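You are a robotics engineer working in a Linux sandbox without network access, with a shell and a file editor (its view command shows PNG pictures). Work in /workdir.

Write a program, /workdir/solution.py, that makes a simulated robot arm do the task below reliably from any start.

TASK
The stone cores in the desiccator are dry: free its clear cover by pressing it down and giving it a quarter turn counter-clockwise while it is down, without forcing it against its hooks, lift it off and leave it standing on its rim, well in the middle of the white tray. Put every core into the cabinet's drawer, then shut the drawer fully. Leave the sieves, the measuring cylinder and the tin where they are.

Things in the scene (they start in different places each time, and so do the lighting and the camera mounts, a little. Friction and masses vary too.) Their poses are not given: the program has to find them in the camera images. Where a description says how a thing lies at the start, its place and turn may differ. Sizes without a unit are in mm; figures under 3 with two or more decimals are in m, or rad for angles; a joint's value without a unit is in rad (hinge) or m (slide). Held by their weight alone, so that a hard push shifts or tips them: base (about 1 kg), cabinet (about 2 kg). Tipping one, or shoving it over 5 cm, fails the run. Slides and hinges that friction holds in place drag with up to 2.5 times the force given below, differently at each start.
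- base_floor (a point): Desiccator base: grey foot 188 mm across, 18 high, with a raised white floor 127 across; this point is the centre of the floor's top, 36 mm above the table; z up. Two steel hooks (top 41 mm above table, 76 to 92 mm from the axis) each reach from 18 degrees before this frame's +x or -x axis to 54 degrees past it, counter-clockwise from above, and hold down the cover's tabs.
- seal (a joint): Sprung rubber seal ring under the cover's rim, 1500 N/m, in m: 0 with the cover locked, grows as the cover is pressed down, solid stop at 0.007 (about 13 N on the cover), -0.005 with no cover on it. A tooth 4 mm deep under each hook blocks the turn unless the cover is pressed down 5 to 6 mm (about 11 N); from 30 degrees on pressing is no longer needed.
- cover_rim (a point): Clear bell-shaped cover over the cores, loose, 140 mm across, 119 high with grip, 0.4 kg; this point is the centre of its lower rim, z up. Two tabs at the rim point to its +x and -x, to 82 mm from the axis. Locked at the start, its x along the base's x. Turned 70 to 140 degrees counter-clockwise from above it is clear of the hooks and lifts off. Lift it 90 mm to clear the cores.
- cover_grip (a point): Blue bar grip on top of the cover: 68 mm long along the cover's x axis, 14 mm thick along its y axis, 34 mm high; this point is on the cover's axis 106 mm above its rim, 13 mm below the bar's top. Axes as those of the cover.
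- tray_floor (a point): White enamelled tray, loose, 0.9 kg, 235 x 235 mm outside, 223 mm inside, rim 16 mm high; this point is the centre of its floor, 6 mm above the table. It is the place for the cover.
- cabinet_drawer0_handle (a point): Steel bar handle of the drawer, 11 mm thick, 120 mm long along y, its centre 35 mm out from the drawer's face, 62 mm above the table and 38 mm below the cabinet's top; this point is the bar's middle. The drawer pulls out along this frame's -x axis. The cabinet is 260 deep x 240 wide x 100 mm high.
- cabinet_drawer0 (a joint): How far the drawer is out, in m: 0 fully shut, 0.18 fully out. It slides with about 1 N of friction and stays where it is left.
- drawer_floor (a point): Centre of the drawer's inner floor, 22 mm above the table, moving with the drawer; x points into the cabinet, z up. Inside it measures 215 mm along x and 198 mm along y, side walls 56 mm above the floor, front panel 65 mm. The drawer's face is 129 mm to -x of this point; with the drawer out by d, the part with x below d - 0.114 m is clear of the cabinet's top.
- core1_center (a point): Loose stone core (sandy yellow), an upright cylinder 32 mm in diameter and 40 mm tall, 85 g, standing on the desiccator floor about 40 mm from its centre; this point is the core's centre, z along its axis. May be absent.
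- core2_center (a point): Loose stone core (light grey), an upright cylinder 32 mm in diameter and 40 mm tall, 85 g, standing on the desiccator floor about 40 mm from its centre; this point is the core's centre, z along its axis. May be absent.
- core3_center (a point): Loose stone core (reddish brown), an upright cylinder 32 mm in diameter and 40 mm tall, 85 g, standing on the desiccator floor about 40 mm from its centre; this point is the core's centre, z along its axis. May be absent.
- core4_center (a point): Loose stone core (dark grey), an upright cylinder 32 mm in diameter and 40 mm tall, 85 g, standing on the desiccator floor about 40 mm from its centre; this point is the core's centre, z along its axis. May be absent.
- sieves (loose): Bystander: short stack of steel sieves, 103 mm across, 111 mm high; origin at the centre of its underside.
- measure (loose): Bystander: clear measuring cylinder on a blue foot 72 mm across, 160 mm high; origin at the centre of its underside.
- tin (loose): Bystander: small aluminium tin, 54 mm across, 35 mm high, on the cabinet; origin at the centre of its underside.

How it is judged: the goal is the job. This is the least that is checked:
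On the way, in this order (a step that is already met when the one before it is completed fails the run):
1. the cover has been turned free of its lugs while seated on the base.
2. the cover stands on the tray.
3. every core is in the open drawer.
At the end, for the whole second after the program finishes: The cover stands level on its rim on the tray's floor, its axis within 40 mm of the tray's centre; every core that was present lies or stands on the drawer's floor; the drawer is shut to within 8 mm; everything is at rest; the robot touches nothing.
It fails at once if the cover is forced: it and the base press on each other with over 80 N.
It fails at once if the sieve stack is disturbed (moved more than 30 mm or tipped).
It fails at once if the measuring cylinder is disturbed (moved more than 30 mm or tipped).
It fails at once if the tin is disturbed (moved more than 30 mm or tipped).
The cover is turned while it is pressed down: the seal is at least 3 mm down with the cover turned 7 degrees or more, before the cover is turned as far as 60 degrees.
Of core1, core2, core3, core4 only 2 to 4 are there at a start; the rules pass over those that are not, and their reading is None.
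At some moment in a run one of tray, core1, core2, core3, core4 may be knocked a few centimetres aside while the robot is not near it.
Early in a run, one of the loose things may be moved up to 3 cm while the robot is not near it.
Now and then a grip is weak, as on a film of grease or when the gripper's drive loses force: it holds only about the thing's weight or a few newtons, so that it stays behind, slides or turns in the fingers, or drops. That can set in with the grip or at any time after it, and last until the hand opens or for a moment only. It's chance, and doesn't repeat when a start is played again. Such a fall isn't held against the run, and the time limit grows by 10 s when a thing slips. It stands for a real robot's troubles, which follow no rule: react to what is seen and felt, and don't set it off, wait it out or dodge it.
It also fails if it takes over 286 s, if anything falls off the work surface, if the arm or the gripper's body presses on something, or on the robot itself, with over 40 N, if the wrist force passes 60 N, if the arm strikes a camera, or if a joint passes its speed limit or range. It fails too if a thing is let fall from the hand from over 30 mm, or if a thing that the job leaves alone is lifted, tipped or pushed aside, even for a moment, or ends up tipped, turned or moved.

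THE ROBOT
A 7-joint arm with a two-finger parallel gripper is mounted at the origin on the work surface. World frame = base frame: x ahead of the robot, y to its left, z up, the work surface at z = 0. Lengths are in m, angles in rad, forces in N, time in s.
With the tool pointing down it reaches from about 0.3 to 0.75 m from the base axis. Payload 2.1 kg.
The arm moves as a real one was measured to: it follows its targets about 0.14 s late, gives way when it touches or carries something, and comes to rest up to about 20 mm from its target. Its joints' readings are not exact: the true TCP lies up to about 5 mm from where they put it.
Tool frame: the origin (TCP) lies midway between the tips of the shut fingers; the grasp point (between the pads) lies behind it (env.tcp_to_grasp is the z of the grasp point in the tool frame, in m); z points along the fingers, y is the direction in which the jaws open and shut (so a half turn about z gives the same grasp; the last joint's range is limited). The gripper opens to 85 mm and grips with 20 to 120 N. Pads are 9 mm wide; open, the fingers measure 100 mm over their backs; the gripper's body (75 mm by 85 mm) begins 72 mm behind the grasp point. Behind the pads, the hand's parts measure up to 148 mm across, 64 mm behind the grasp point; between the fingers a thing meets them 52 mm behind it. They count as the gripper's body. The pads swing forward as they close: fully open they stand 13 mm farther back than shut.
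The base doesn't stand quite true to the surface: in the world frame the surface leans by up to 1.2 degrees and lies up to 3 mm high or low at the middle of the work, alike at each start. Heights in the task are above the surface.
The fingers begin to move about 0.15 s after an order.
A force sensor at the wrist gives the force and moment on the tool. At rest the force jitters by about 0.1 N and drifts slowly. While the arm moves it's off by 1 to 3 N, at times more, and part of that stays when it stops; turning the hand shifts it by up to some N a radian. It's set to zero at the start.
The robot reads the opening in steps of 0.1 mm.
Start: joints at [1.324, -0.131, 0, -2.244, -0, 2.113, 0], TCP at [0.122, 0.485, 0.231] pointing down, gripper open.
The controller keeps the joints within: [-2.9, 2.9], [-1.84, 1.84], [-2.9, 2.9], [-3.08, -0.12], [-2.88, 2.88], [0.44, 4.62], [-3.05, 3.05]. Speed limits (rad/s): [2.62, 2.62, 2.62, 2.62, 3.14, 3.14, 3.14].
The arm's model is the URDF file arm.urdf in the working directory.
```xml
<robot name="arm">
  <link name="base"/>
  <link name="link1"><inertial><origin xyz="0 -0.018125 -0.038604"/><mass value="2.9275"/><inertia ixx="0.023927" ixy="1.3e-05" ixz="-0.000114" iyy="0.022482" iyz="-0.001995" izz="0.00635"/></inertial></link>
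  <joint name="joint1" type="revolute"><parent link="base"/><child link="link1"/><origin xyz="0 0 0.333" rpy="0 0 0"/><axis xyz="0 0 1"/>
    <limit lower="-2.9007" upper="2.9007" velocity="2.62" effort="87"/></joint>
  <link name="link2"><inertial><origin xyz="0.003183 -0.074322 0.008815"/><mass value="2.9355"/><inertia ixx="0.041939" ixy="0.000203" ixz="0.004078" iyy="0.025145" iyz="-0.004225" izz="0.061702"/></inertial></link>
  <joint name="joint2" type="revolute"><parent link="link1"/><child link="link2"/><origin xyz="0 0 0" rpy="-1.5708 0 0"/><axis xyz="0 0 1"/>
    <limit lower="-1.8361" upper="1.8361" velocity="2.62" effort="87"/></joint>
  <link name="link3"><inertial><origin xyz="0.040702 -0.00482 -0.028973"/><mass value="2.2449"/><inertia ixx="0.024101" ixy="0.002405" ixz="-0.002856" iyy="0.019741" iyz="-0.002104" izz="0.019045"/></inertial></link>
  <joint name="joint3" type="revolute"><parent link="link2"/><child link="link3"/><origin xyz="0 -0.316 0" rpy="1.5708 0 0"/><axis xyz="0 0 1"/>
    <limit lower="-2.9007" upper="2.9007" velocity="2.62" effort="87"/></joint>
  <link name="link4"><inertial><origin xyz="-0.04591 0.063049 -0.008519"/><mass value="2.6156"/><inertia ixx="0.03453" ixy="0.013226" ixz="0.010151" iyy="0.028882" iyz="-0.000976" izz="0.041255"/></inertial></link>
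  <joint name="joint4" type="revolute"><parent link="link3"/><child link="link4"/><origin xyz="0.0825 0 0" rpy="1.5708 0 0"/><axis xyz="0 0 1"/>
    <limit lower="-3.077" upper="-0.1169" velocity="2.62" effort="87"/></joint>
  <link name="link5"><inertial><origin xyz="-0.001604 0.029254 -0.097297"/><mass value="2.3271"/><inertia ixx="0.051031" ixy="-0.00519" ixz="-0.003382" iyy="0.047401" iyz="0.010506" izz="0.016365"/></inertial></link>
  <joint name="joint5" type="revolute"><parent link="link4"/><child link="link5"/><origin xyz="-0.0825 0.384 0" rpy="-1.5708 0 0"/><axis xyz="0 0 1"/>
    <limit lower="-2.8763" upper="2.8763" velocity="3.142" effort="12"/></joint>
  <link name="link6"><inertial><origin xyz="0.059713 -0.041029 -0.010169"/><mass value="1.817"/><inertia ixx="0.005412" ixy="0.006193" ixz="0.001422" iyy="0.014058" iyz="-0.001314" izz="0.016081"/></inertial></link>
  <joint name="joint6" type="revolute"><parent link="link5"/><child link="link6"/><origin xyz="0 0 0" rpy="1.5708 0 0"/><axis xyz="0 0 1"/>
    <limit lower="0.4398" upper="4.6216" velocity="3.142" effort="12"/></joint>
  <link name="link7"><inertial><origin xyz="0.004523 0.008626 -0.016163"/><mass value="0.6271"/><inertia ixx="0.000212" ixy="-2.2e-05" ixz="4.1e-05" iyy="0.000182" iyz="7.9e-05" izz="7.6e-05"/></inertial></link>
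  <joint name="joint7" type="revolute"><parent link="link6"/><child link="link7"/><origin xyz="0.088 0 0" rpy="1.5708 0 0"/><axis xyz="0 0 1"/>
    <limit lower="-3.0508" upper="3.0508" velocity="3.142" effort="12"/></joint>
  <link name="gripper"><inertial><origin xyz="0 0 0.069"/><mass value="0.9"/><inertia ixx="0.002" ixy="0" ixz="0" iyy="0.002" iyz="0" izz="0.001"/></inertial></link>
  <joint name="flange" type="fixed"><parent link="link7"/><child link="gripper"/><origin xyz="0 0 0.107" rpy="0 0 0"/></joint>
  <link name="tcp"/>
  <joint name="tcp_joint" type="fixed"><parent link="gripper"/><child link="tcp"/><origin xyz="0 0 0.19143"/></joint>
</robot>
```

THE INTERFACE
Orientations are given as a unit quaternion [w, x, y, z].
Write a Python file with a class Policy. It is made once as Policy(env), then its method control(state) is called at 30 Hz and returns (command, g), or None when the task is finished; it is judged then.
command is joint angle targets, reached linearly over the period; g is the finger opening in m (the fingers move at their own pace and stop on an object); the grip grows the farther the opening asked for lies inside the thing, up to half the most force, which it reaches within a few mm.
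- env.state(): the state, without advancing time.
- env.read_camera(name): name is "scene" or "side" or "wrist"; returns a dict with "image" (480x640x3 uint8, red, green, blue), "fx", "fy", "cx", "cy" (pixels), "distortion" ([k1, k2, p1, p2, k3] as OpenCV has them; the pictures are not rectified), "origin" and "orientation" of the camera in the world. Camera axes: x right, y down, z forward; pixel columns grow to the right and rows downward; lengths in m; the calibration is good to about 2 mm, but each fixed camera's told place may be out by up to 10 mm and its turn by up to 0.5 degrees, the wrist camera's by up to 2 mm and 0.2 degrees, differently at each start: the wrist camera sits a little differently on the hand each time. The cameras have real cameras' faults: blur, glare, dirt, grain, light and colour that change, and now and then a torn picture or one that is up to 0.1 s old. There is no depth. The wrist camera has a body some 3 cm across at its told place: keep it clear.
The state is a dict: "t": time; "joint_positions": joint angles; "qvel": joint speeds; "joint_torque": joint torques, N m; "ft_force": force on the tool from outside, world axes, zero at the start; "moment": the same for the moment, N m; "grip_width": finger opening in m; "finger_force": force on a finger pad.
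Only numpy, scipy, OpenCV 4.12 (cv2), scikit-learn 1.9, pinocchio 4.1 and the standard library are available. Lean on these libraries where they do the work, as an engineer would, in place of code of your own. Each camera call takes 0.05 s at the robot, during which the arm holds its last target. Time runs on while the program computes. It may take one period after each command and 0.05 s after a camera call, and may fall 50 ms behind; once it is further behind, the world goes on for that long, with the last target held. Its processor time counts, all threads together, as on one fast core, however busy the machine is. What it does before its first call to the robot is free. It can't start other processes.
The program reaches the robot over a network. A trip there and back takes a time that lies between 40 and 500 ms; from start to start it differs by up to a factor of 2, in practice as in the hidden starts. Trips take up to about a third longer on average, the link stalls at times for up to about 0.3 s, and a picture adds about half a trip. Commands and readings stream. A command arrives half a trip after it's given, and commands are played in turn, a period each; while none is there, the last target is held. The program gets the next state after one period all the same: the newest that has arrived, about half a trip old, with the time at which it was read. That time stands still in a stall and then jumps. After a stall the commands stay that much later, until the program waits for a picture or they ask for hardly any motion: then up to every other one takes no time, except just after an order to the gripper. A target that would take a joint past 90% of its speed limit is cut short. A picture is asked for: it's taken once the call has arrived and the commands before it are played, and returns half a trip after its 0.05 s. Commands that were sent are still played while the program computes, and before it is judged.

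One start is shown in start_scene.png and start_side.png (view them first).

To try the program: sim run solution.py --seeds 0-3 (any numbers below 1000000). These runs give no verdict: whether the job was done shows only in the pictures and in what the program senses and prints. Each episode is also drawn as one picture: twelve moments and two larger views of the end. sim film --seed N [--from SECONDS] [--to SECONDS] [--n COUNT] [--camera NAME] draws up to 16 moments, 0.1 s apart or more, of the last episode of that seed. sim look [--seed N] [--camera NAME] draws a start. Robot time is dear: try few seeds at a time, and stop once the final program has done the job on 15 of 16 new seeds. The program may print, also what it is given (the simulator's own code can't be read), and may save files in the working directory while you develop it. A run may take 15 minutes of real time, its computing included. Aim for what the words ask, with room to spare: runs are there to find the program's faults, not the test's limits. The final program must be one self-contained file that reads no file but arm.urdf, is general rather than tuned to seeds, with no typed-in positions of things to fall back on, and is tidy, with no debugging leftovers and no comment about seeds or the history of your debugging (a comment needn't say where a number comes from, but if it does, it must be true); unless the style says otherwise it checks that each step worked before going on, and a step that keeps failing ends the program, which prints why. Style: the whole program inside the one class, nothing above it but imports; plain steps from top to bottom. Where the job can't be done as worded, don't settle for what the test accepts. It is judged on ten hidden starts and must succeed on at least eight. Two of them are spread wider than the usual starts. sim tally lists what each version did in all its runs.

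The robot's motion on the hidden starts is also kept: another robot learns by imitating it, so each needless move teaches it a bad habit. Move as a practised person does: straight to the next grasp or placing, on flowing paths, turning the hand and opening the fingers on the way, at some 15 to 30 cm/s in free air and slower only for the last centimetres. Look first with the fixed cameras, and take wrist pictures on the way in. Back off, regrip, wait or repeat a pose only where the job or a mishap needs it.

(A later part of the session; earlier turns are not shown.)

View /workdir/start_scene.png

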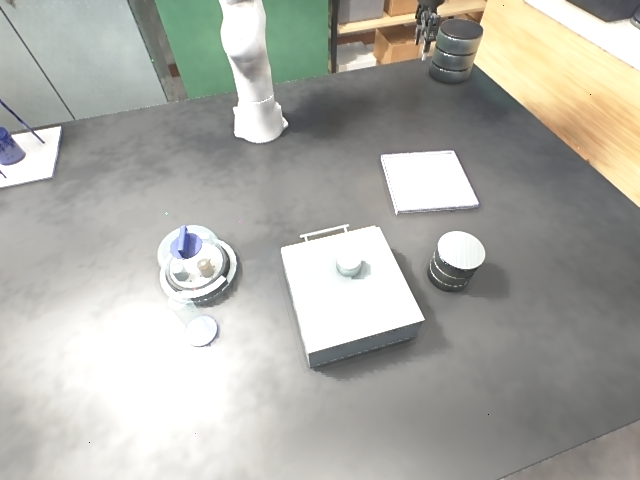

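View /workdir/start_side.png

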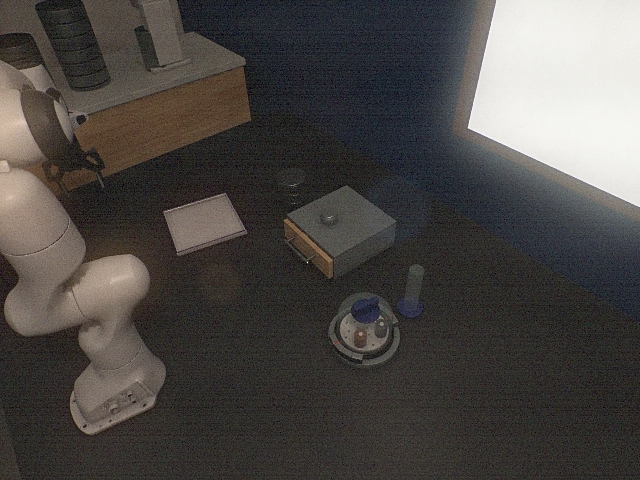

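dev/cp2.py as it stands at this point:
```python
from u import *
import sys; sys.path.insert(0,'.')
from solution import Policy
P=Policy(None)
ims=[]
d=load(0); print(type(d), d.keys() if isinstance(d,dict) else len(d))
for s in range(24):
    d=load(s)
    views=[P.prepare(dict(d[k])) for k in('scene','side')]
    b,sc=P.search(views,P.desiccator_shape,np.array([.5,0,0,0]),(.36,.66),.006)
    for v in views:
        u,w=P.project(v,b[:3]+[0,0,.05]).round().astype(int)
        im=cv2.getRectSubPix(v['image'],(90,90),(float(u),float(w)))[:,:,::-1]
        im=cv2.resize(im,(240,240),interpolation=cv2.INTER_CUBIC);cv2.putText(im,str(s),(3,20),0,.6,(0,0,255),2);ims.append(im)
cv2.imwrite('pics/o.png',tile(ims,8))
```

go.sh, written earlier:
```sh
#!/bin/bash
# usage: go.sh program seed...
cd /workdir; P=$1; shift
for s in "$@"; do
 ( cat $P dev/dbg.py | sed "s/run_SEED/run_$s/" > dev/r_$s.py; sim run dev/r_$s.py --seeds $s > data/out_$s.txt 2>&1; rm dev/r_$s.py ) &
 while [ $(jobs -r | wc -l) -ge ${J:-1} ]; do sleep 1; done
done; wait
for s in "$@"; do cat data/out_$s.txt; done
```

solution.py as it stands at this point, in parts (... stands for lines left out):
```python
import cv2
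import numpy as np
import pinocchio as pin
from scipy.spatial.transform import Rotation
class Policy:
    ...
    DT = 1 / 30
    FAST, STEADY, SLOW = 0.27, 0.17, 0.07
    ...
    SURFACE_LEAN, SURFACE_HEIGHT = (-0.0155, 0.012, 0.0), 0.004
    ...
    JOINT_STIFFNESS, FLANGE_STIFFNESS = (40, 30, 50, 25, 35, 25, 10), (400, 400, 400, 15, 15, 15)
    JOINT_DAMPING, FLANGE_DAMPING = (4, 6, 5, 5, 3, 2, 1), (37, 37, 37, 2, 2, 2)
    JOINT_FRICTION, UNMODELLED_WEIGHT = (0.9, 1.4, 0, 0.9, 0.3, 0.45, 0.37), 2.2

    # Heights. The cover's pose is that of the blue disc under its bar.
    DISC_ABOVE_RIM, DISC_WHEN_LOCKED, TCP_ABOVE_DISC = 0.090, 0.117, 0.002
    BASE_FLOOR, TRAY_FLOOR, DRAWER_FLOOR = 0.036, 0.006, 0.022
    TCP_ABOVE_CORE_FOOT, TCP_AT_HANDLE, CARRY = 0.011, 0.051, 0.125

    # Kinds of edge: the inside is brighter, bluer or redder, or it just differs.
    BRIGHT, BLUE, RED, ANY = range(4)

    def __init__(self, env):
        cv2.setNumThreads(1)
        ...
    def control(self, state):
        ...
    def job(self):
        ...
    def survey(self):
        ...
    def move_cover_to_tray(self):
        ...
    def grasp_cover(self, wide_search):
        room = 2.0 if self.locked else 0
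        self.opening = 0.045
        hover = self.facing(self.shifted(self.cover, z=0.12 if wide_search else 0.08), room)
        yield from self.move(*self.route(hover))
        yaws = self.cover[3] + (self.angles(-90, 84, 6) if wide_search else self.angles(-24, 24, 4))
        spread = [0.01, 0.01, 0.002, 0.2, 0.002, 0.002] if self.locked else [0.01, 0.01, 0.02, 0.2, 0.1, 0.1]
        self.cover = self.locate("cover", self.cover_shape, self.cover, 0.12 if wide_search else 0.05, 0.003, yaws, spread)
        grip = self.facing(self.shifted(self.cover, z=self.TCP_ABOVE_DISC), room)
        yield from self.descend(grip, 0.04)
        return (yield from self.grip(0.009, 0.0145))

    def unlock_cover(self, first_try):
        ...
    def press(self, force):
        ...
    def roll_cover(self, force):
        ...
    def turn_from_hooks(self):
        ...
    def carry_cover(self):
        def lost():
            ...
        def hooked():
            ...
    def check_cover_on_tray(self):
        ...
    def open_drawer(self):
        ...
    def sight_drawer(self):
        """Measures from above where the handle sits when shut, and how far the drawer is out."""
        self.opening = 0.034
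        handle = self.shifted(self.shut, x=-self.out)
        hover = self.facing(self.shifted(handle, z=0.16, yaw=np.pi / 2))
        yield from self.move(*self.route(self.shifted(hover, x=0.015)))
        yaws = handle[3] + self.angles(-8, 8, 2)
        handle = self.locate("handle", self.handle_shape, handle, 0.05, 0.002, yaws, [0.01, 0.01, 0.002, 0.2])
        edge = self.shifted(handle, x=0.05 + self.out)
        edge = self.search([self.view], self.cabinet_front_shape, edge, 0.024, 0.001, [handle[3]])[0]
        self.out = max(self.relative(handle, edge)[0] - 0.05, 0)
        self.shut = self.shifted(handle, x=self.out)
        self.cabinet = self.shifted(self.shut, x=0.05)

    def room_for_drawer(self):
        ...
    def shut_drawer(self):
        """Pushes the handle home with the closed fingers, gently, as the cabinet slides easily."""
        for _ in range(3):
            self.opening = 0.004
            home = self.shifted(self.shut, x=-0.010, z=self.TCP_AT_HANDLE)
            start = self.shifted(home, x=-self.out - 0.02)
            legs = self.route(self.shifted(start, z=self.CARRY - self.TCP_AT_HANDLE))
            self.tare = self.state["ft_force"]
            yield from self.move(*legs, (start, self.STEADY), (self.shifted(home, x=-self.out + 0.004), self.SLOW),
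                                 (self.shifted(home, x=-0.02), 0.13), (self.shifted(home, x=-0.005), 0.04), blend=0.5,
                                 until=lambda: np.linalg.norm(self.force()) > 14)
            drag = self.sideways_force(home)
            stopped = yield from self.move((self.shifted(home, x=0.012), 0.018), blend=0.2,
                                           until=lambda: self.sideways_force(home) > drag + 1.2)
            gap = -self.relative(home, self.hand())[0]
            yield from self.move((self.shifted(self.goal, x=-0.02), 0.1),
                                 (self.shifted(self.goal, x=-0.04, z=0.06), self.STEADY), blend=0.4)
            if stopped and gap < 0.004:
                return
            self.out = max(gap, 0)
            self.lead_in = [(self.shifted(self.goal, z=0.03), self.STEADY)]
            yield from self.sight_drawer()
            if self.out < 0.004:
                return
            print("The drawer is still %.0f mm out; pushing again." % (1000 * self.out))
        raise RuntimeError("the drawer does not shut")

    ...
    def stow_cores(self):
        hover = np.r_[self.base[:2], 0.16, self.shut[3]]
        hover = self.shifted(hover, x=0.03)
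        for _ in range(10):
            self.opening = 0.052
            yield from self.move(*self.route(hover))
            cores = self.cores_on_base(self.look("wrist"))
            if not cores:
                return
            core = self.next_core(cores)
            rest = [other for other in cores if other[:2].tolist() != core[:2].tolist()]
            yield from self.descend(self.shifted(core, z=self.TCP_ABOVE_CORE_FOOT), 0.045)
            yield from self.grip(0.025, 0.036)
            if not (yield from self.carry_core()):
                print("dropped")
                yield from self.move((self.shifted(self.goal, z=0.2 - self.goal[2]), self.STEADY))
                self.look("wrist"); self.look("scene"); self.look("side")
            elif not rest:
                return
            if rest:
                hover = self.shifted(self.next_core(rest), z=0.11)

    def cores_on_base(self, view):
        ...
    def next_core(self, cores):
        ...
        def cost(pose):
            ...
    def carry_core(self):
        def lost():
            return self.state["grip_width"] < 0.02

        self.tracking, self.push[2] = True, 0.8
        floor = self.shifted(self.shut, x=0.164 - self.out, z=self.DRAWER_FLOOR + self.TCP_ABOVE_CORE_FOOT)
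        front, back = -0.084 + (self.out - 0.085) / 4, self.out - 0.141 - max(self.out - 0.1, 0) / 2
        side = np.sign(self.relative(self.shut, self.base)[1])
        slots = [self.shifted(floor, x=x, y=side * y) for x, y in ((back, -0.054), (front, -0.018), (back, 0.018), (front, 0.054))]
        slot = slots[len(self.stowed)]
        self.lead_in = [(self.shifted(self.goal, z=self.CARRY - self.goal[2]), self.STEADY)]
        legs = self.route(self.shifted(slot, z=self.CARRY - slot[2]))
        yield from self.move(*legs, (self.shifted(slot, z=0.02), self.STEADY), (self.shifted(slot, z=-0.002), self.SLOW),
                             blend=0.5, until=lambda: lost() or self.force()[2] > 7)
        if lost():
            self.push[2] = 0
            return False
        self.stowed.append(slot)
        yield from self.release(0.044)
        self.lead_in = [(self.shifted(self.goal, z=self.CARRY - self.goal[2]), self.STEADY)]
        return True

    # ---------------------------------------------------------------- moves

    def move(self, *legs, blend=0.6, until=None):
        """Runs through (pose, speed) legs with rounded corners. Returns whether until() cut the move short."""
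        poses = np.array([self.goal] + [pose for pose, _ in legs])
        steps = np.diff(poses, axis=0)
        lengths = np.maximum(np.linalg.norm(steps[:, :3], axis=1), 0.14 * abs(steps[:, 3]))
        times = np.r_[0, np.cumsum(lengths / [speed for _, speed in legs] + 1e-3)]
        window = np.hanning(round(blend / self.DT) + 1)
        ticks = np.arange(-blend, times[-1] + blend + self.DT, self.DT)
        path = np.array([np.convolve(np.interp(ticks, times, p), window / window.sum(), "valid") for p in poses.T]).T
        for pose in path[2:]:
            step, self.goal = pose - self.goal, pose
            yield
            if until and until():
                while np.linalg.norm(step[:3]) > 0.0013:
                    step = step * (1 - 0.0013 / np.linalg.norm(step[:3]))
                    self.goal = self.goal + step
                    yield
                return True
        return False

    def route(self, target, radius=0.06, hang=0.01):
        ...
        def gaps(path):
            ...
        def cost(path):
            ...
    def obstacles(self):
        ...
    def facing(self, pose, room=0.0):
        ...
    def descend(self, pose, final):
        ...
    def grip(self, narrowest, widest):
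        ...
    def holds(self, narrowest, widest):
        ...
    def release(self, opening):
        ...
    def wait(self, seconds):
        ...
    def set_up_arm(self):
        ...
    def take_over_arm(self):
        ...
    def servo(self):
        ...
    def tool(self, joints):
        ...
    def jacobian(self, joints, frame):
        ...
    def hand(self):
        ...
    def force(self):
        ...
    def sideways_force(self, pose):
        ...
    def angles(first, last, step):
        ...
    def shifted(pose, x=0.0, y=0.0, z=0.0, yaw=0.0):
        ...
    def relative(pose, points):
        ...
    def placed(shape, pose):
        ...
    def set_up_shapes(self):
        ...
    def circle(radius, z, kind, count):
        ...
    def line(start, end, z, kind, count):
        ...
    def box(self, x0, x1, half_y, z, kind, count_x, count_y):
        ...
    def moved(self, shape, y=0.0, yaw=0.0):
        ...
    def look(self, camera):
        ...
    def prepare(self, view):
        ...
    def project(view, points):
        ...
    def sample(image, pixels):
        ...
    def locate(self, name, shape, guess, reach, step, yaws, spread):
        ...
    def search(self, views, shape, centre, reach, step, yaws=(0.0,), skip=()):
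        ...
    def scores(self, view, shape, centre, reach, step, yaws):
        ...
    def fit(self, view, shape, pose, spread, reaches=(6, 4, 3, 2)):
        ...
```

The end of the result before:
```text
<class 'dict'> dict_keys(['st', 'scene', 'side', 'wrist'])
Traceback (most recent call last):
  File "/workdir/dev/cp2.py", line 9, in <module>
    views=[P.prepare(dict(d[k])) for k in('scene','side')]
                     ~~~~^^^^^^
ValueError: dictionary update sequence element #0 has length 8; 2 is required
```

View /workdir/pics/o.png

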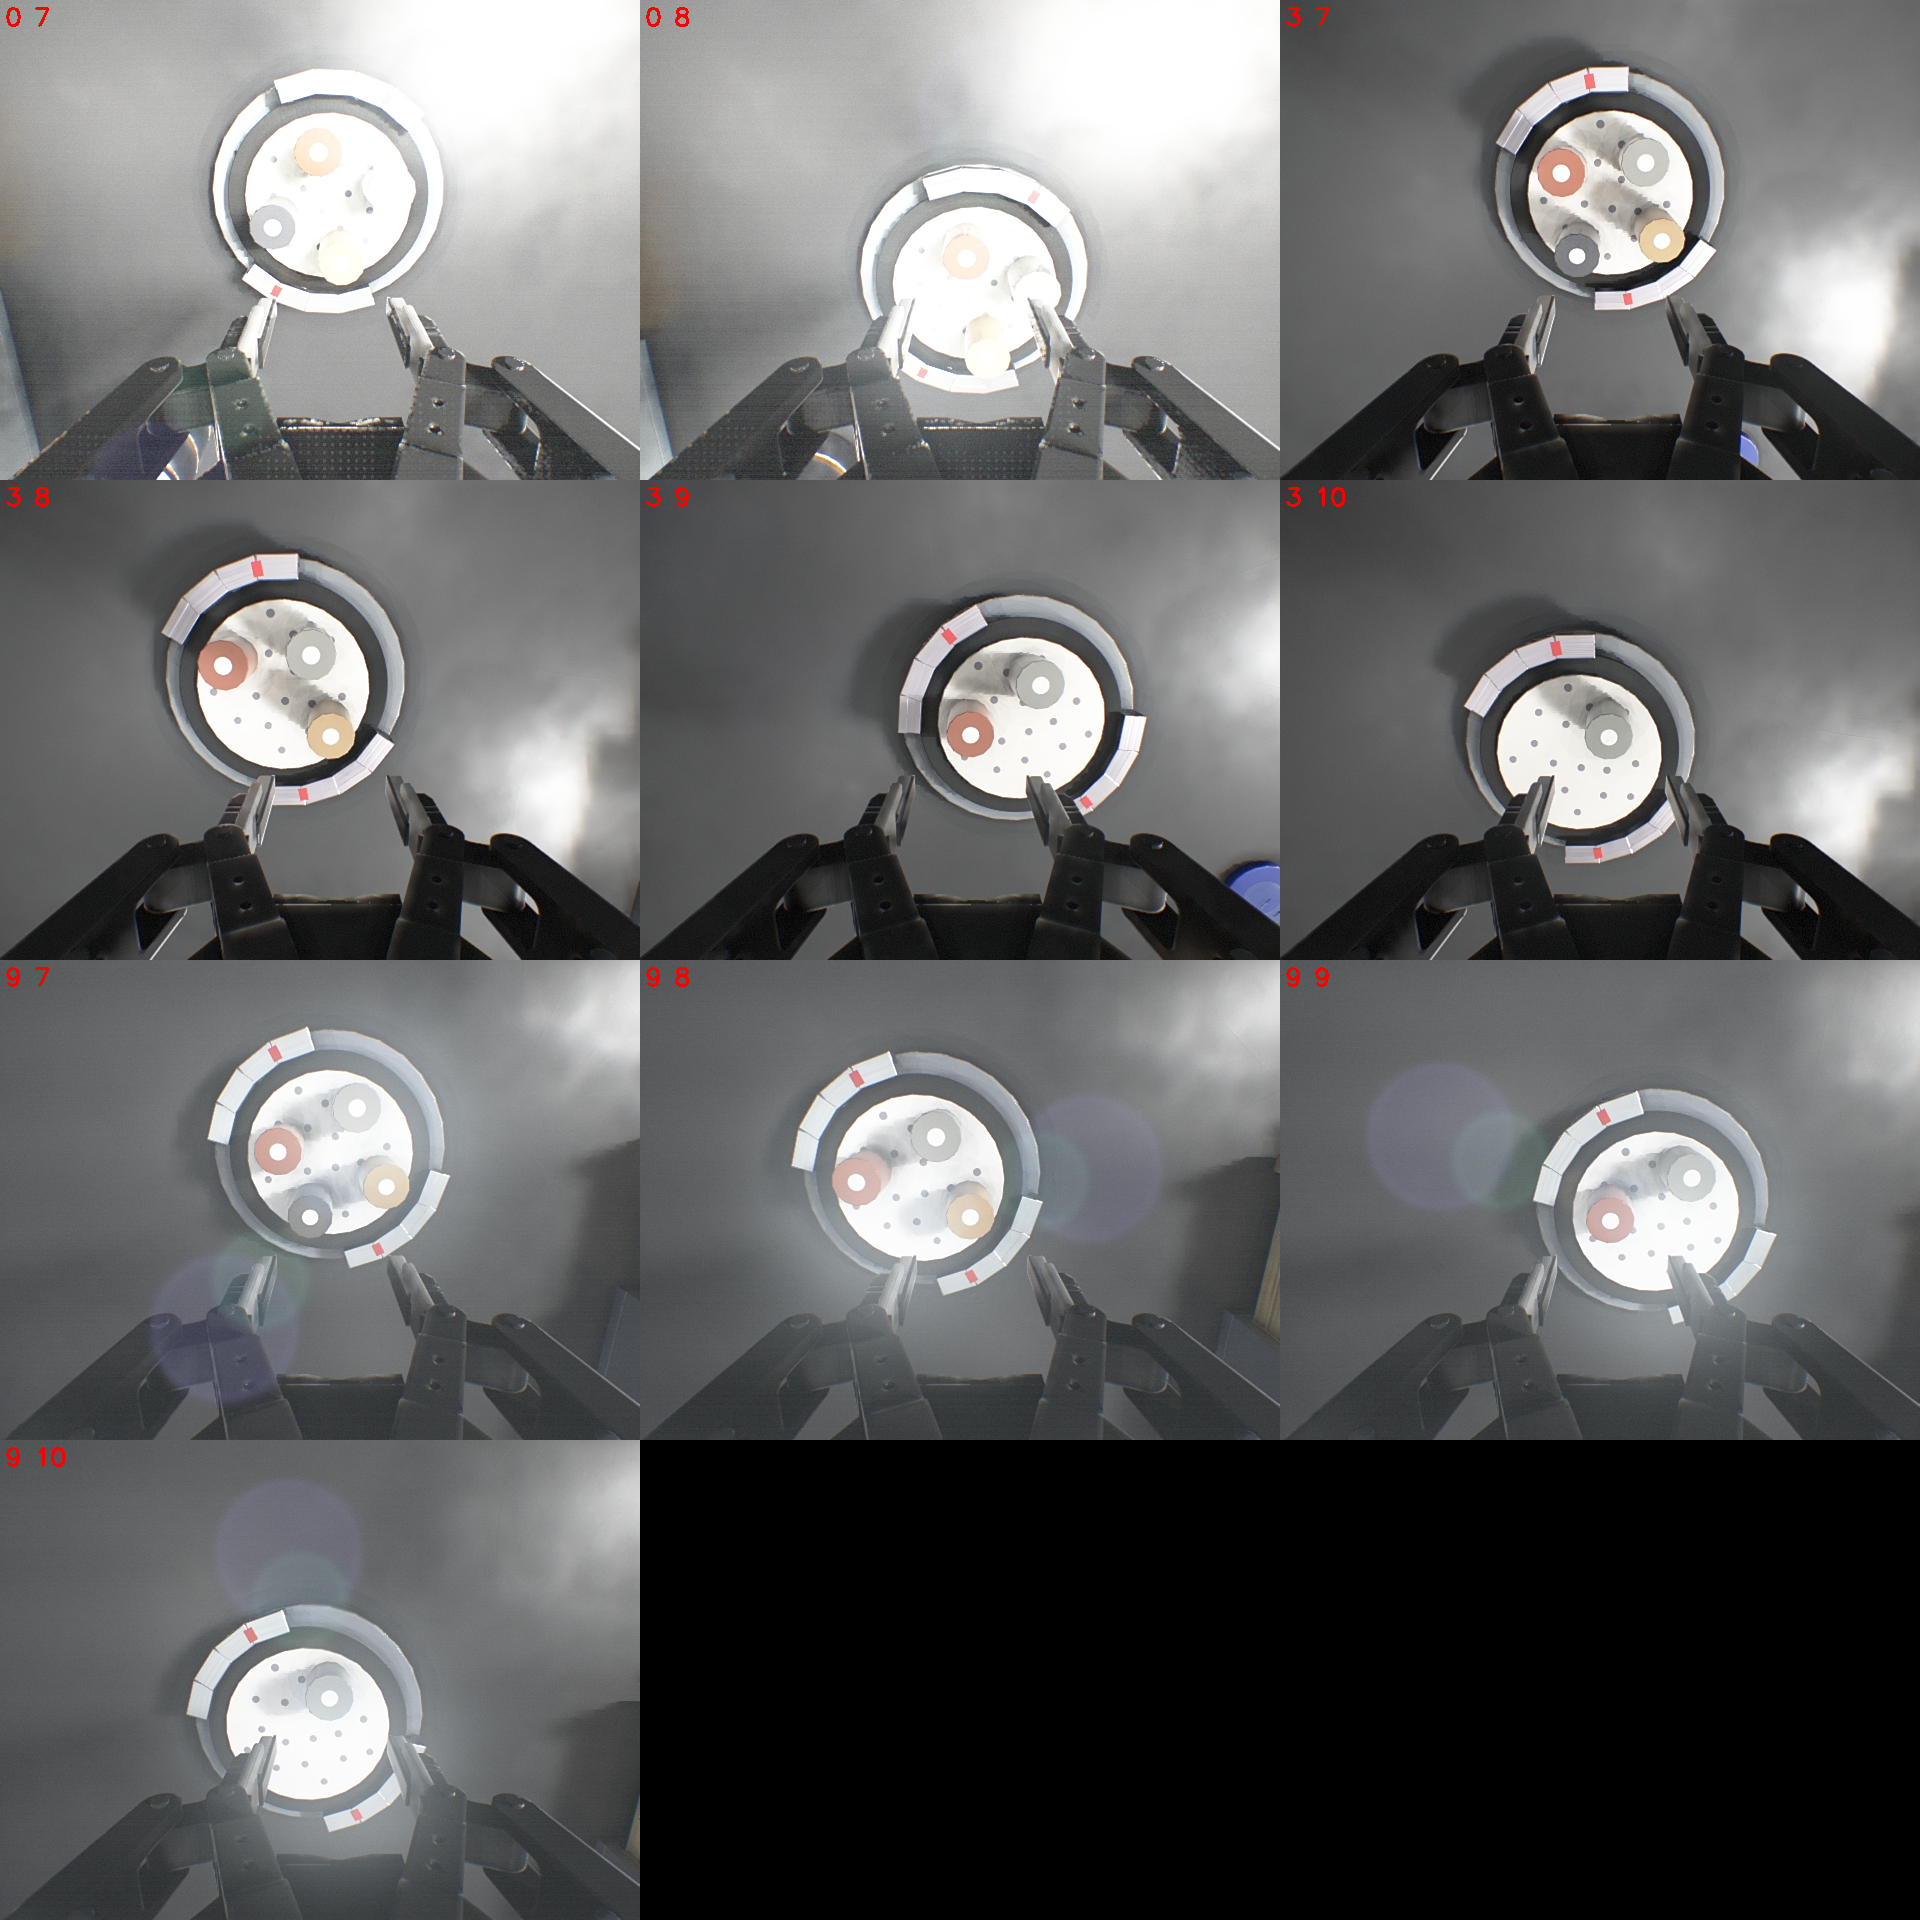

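```bash
cd /workdir && sed -i 's/dict(d\[k\])/dict(d[k][0])/' dev/cp2.py && python dev/cp2.py
```

View /workdir/pics/o.png

```text
<class 'dict'> dict_keys(['st', 'scene', 'side', 'wrist'])
```

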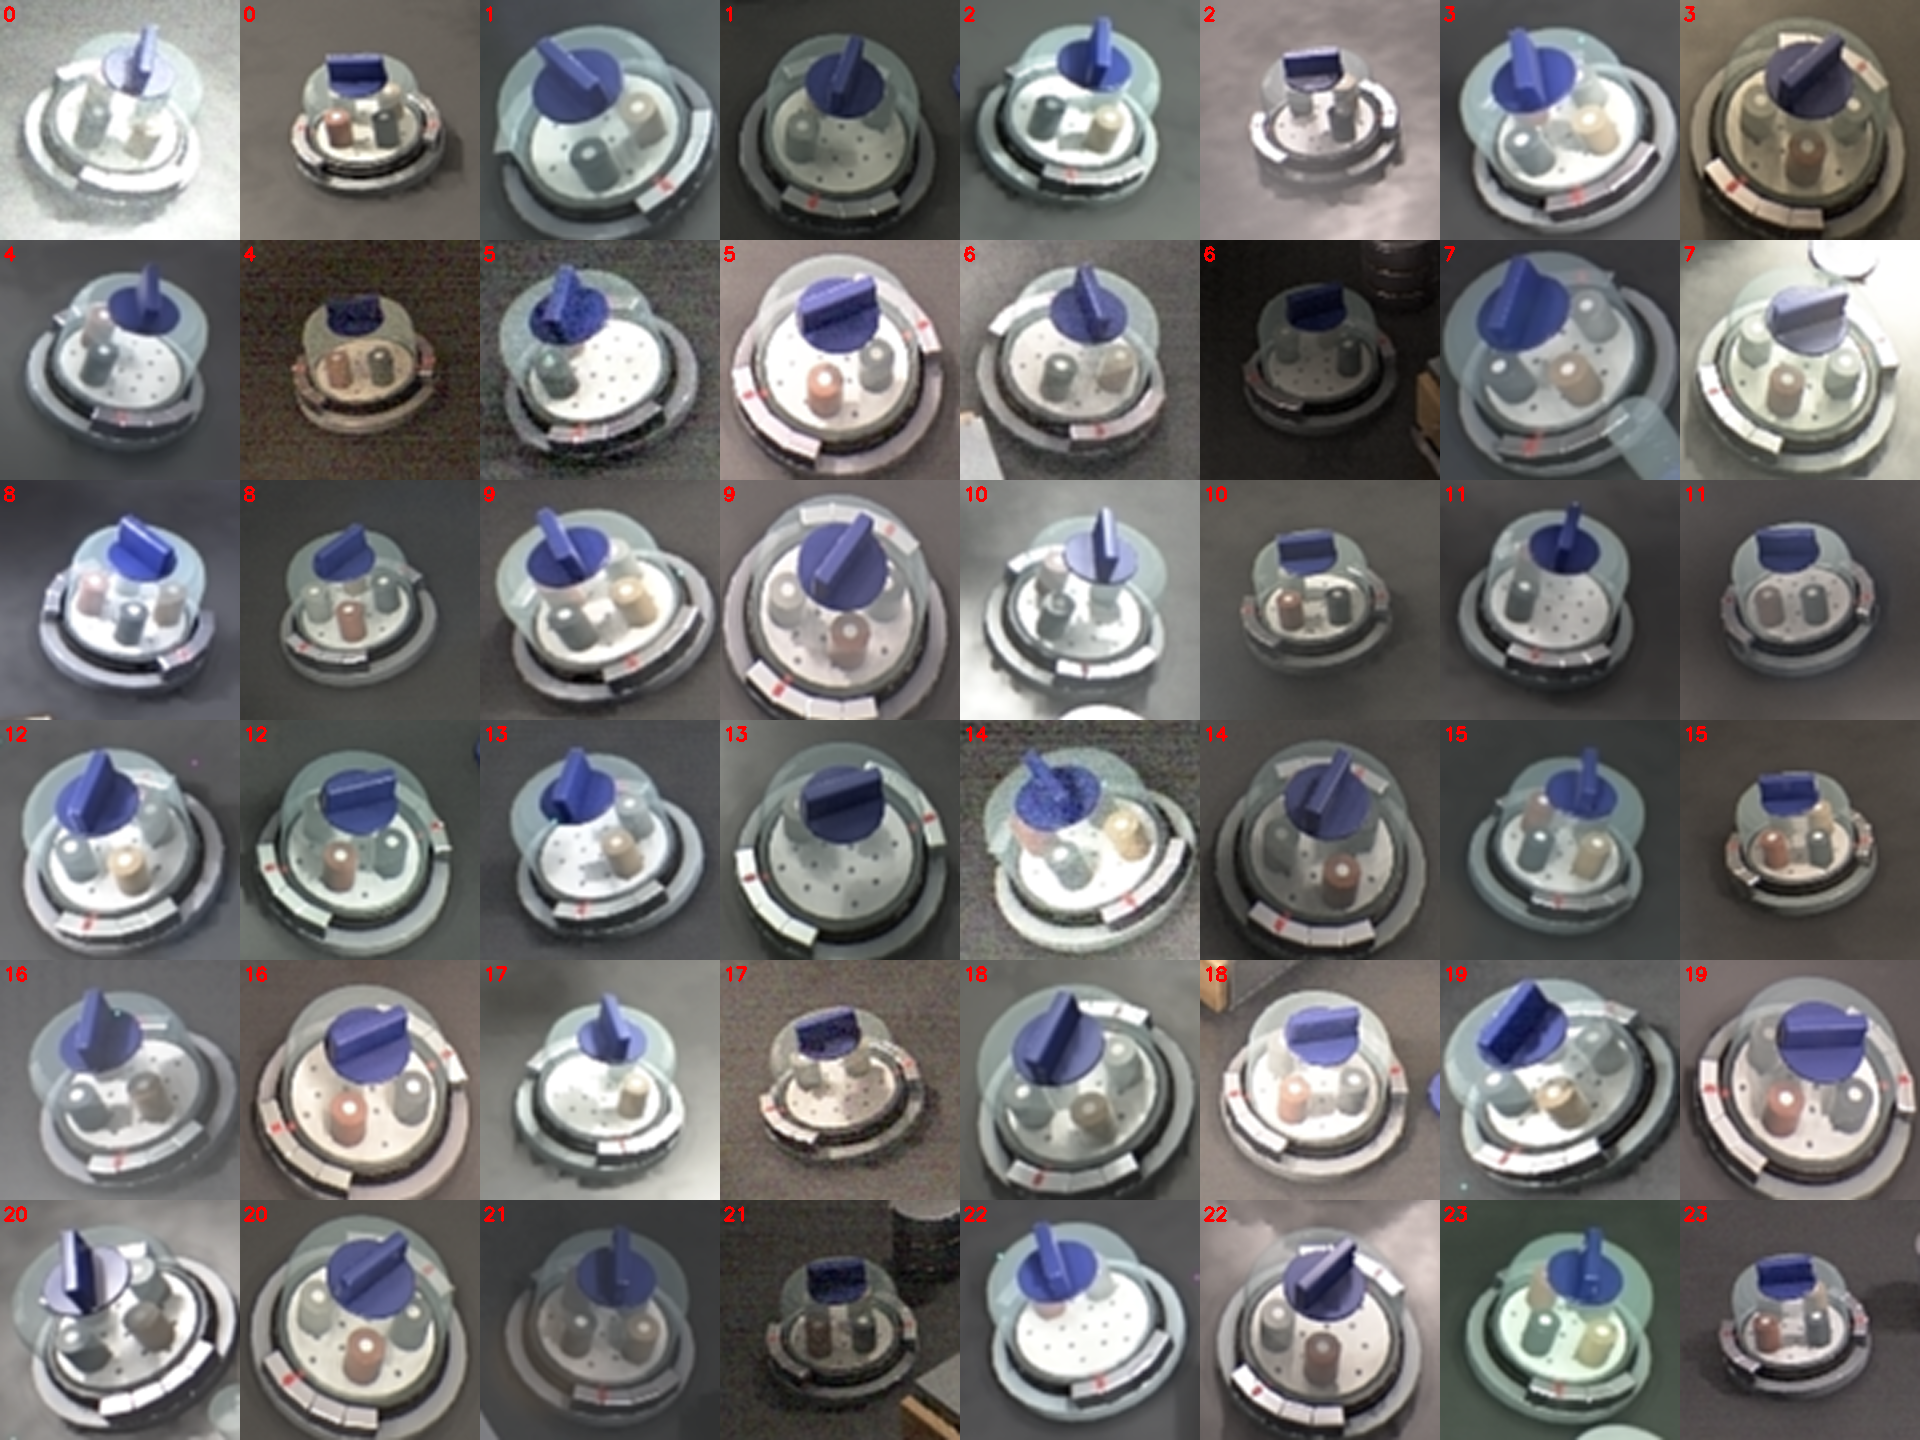

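```bash
cd /workdir && python - <<'E'
s=open('solution.py').read()
def rep(a,b):
    global s
    assert s.count(a)==1,(a,s.count(a)); s=s.replace(a,b)
rep('''    def move(self, *legs, blend=0.6, until=None):
        """Runs through (pose, speed) legs with rounded corners. Returns whether until() cut the move short."""
''','''    def move(self, *legs, blend=0.6, until=None, opening=None):
        """Runs through (pose, speed) legs with rounded corners. Returns whether until() cut the move short.

        The fingers go to opening on the way, once they are high enough to be free.
        """
''')
rep('''            step, self.goal = pose - self.goal, pose
''','''            step, self.goal = pose - self.goal, pose
            if opening and pose[2] > 0.1:
                self.opening = opening
''')
rep('''        self.opening = 0.045
        hover = self.facing(self.shifted(self.cover, z=0.12 if wide_search else 0.08), room)
        yield from self.move(*self.route(hover))''','''        hover = self.facing(self.shifted(self.cover, z=0.12 if wide_search else 0.08), room)
        yield from self.move(*self.route(hover), opening=0.045)''')
rep('''        self.opening = 0.034
        handle = self.shifted(self.shut, x=-self.out)''','''        handle = self.shifted(self.shut, x=-self.out)''')
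rep("self.shifted(hover, x=0.015)))","self.shifted(hover, x=0.015)), opening=0.034)")
rep('''            self.opening = 0.004
''','')
rep("until=lambda: np.linalg.norm(self.force()) > 14)","until=lambda: np.linalg.norm(self.force()) > 14, opening=0.004)")
rep('''            self.opening = 0.052
            yield from self.move(*self.route(hover))
''','''            yield from self.move(*self.route(hover), opening=0.052)
''')
rep("0.011, 0.051, 0.125","0.014, 0.051, 0.12")
rep("((back, -0.054), (front, -0.018), (back, 0.018), (front, 0.054))","((back, -0.045), (front, -0.015), (back, 0.015), (front, 0.045))")
open('solution.py','w').write(s)
E
cat solution.py > dev/collect.py; cat >> dev/collect.py <<'E'

_Q=Policy
class Policy(_Q):
    def stow_cores(self):
        self.look('scene');self.look('side')
        rng=np.random.default_rng(int(abs(self.base[0])*1e6))
        hover = self.shifted(np.r_[self.base[:2], 0.17, self.shut[3]],x=0.01)
        for n in range(6):
            yield from self.move(*self.route(hover), opening=0.052)
            view=self.look('wrist')
            base = self.search([view], self.base_shape, self.base, 0.02, 0.002)[0]
            self.base = self.fit(view, self.base_shape, base, [0.01, 0.01, 0.002])
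            floor = self.shifted(self.base, z=self.BASE_FLOOR);cores=[]
            while len(cores) < 4:
                core, score = self.search([view], self.core_shape, floor, 0.05, 0.0015, skip=[(c, 0.035) for c in cores])
                if score<0.33: break
                cores.append(self.fit(view, self.core_shape, core, [0.01, 0.01], (3, 2)))
            if not cores: return
            core=self.next_core(cores)
            yield from self.descend(self.shifted(core, z=self.TCP_ABOVE_CORE_FOOT), 0.045)
            if not (yield from self.grip(0.025, 0.036)) and self.state['grip_width']<.02:
                self.lead_in = [(self.shifted(self.goal, z=0.07), self.STEADY)];return
            g=self.carry_core();k=0;drop=rng.integers(18,75) if n==1 else 1e9
            ok=None
            while ok is None:
                try: next(g)
                except StopIteration as e: ok=e.value;break
                k+=1
                if k==drop: self.opening=.04;print('drop at',self.hand())
                if k==drop+9: self.opening=0;where=self.hand()
                yield
            if not ok:
                print('lost',self.hand())
                if drop>100: where=self.hand()
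                yield from self.move((np.r_[where[:2]+[.04,0],.25,self.shut[3]], self.STEADY),opening=.06)
                self.look('wrist');yield from self.wait(1);self.look('wrist')
            self.look('scene');self.look('side')
E
J=4 dev/go.sh dev/collect.py 0 7 10 17 | grep -v peaks
```

```text
seed 0: ran (56.39 s, 0.22 s of it while the program computed)
  printed:
    2.4 cover [ 0.4713  0.4067  0.1155 -0.5672] moved [ 0.0073 -0.0073 -0.0015  0.0436] score 0.71 1
    3.9 grip True 11.7 62 [ 0.8  0.1 -0.7  1.3] [-1.9 -1.1  3.9]
    6.9 turned 41
    8.2 turned 91
    12.3 tray [ 0.3968 -0.3058  0.0036  0.3064] moved [0.0048 0.0002 0.0036 0.0446] score 0.68 1
    13.3 release 11.7 62 [ 0.3992 -0.3043  0.0967  1.6403] [ 2.4  1.5  3.7 -0.3] [-1.8  4.9  2.6]
    15.9 handle [ 0.5167 -0.0141 -0.0008  0.0803] moved [ 0.0106  0.0021 -0.0008  0.0105] score 0.57 1
    out 0.0028 room 1.035
    17.6 grip True 6.7 60 [ 0.5  0.2 -0.7  2.5] [-1.   0.2  3.3]
    19.2 release 6.7 60 [ 0.3846 -0.0234  0.0502  1.6483] [-0.3  1.3  0.  -2.8] [ 2.2 -1.  -0.2]
    24.3 grip True 28.9 59 [ 1.1  0.6 -0.7  8.1] [ 0.1 -0.3  0.9]
    27.7 release 28.9 60 [ 0.5256 -0.0579  0.0363  0.0821] [-2.6  0.4  3.1  1.8] [-1.1  2.2  8. ]
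    34.0 grip True 28.9 60 [0.6 1.4 0.4 5.7] [-0.9 -0.3  4.4]
    drop at [ 0.4777 -0.0308  0.1089  0.0794]
    36.9 release 29.1 60 [ 0.4789 -0.0325  0.0365  0.0799] [ 1.2 -0.2  0.7 -0.4] [-4.5  1.3 15.9]
    42.0 grip True 28.9 60 [-0.   0.1  0.2  6.8] [ 0.1 -0.3  1.8]
    45.2 release 29.2 59 [0.5195 0.0005 0.0359 0.0802] [-3.9 -1.   1.8 -0.1] [-1.6  0.1  7.3]
    Done: the cover is on the tray and 3 cores are in the shut drawer.
seed 0 drawn, picture: /workdir/pics/film_78_0.png
1 run
seed 7: ran (70.68 s, 0.22 s of it while the program computed)
  printed:
    4.5 cover [ 0.5346 -0.3545  0.1162 -0.3182] moved [-0.0014 -0.0065 -0.0008  0.0309] score 0.61 1
    6.1 grip True 11.5 61 [ 1.3 -0.1 -0.3 -0.9] [-1.2  1.8  3.1]
    9.1 turned 44
    10.3 turned 91
    14.9 tray [0.5029 0.3975 0.0026 0.9807] moved [ 0.0029 -0.0165  0.0026  0.0207] score 0.53 1
    16.0 release 11.5 62 [0.5046 0.398  0.0979 1.5049] [1.7 0.5 7.1 3.9] [1.4 0.6 5.1]
    19.1 handle [ 0.5415 -0.0276  0.0032 -0.0399] moved [ 0.0114 -0.0138  0.0032  0.0299] score 0.81 1
    out 0.0010 room 1.035
    20.8 grip True 6.4 60 [ 0.3  0.4 -0.8 -1.1] [-1.   0.1  3.3]
    22.4 release 6.4 60 [ 0.4052 -0.0208  0.0541  1.5284] [-2.4  1.4 -0.  -2.4] [1.  1.8 0.1]
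    27.2 grip True 29.1 59 [ 0.8 -0.5 -0.5  3.3] [-0.2 -0.3 -0.9]
    30.2 release 29.1 61 [ 0.5456  0.0187  0.0357 -0.0446] [-2.8  1.5 -2.6 -4.7] [-3.9  3.2  9.9]
    35.4 grip True 28.9 59 [ 0.3 -0.1  0.4 -1.4] [ 0.2  0.  -0.5]
    drop at [ 0.5531 -0.3863  0.1164 -0.0386]
    lost [ 0.4843 -0.1801  0.1202 -0.0411]
    43.1 grip True 29.1 59 [ 1.2 -0.6  0.4 -0.8] [ 0.3  0.1 -0.5]
    45.8 release 29.1 59 [ 0.5022 -0.0096  0.0397 -0.0451] [ 3.6  1.3  2.6 -5.2] [ 0.4 -0.3 -0.6]
    51.1 grip True 29.1 59 [ 1.5 -0.9  0.1  1.1] [ 0.4 -0.  -0.6]
    lost [ 0.5009 -0.3769  0.1083 -0.0374]
    57.5 grip True 29.1 59 [ 1.5 -0.2  0.3  0.8] [-0.5 -0.4 -0.8]
    60.5 release 29.1 59 [ 0.5462 -0.0431  0.0364 -0.0456] [ 0.1 -0.3 -0.8 -5.7] [-0.4 -0.1 -1. ]
    Done: the cover is on the tray and 3 cores are in the shut drawer.
seed 7 drawn, picture: /workdir/pics/film_80_7.png
1 run
seed 10: ran (63.32 s, 0.23 s of it while the program computed)
  printed:
    2.6 cover [ 0.4937  0.3884  0.1158 -0.4079] moved [-0.0003 -0.0136 -0.0012  0.0284] score 0.62 1
    4.2 grip True 11.7 62 [1.1 0.8 0.  1.3] [-0.6  0.4  3.4]
    7.2 turned 38
    8.5 turned 92
    12.4 tray [ 0.3715 -0.2931  0.0014  0.9276] moved [ 0.0035 -0.0051  0.0014 -0.0323] score 0.66 1
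    13.4 release 11.7 62 [ 0.3718 -0.2929  0.0974  1.5702] [ 0.2  0.1  2.6 -0.6] [-1.  -0.3  1.6]
    16.1 handle [ 0.611  -0.0355 -0.0024  0.0213] moved [ 0.003  -0.0115 -0.0024  0.0213] score 0.68 1
    out 0.0065 room 0.270
    17.9 grip True 6.8 60 [ 0.6  0.1 -0.7  3.2] [-0.2  0.2  1.7]
    19.4 release 6.8 60 [ 0.4813 -0.0371  0.0485  1.5899] [-1.2  1.1 -0.1 -2.2] [ 1.8 -1.2  0. ]
    24.4 grip True 29.1 60 [ 0.1  0.1  0.3 14.1] [-0.6 -0.   4.5]
    lost [0.5218 0.4097 0.1087 0.3832]
    30.8 grip True 29.1 59 [ 0.2  0.2 -0.3 15.3] [ 0.2 -0.2 -0.8]
    drop at [0.5424 0.0074 0.1192 0.0922]
    lost [ 0.6239 -0.0815  0.0596  0.0207]
    41.6 grip True 29.1 60 [ 1.4 -0.  -0.6  5.4] [-0.8 -0.6  5.7]
    44.5 release 28.7 61 [ 0.6311 -0.0833  0.0796  0.0218] [ 8.  -3.1 19.9  0.5] [-0.3  0.   5.3]
    49.8 grip True 29.1 59 [ 0.6  1.3 -0.3  7.4] [-0.1  0.2 -0.2]
    52.8 release 29.1 61 [ 0.5737 -0.0519  0.034   0.0243] [-0.3 -0.7 -0.7  3.1] [-3.4  1.3  9.3]
    Done: the cover is on the tray and 2 cores are in the shut drawer.
seed 10 drawn, picture: /workdir/pics/film_79_10.png
1 run
seed 17: ran (47.86 s, 0.19 s of it while the program computed)
  printed:
    2.3 cover [ 0.3799  0.2639  0.1179 -0.1529] moved [-0.0001 -0.0001  0.0009  0.0216] score 0.66 1
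    3.8 grip True 11.5 61 [ 1.5  0.2 -1.2 -1.5] [-0.9 -2.4  3.8]
    7.0 turned 41
    8.2 turned 92
    12.4 tray [ 0.3931 -0.4746  0.0026  0.0951] moved [-0.0049 -0.0006  0.0026  0.0079] score 0.69 1
    13.3 release 11.5 61 [ 0.3942 -0.4752  0.0979  1.4979] [ 1.1 -0.7  3.5 -3.1] [-0.2  1.3  0.2]
    16.8 handle [ 0.5513  0.0294 -0.001  -0.0842] moved [ 0.0031 -0.0048 -0.001  -0.0144] score 0.60 1
    out 0.0018 room 1.035
    18.5 grip True 6.7 60 [ 0.5  0.1 -0.7  0.4] [-0.4 -1.1  2.2]
    20.1 release 6.7 60 [0.4165 0.0415 0.05   1.4841] [-2.   0.9  0.  -2.5] [ 1.4 -2.  -0.2]
    24.4 grip True 28.8 59 [-0.1  0.2 -0.6  4.6] [-0.4 -0.  -1.2]
    27.0 release 28.8 59 [ 0.5525 -0.0173  0.0364 -0.0845] [-0.9 -1.4 -0.4 -0.3] [0.2 0.1 0.3]
    31.7 grip True 28.9 59 [ 0.3  1.1 -1.1  3.5] [ 0.1 -0.2  2.9]
    drop at [ 0.4406  0.1335  0.1211 -0.0841]
    lost [ 0.5081  0.0151  0.0698 -0.0844]
    40.7 grip False 0.0 0 [-1.2 -1.5 -1.4  3.5] [-0.   0.   0.1]
    Done: the cover is on the tray and 1 cores are in the shut drawer.
seed 17 drawn, picture: /workdir/pics/film_77_17.png
1 run
```

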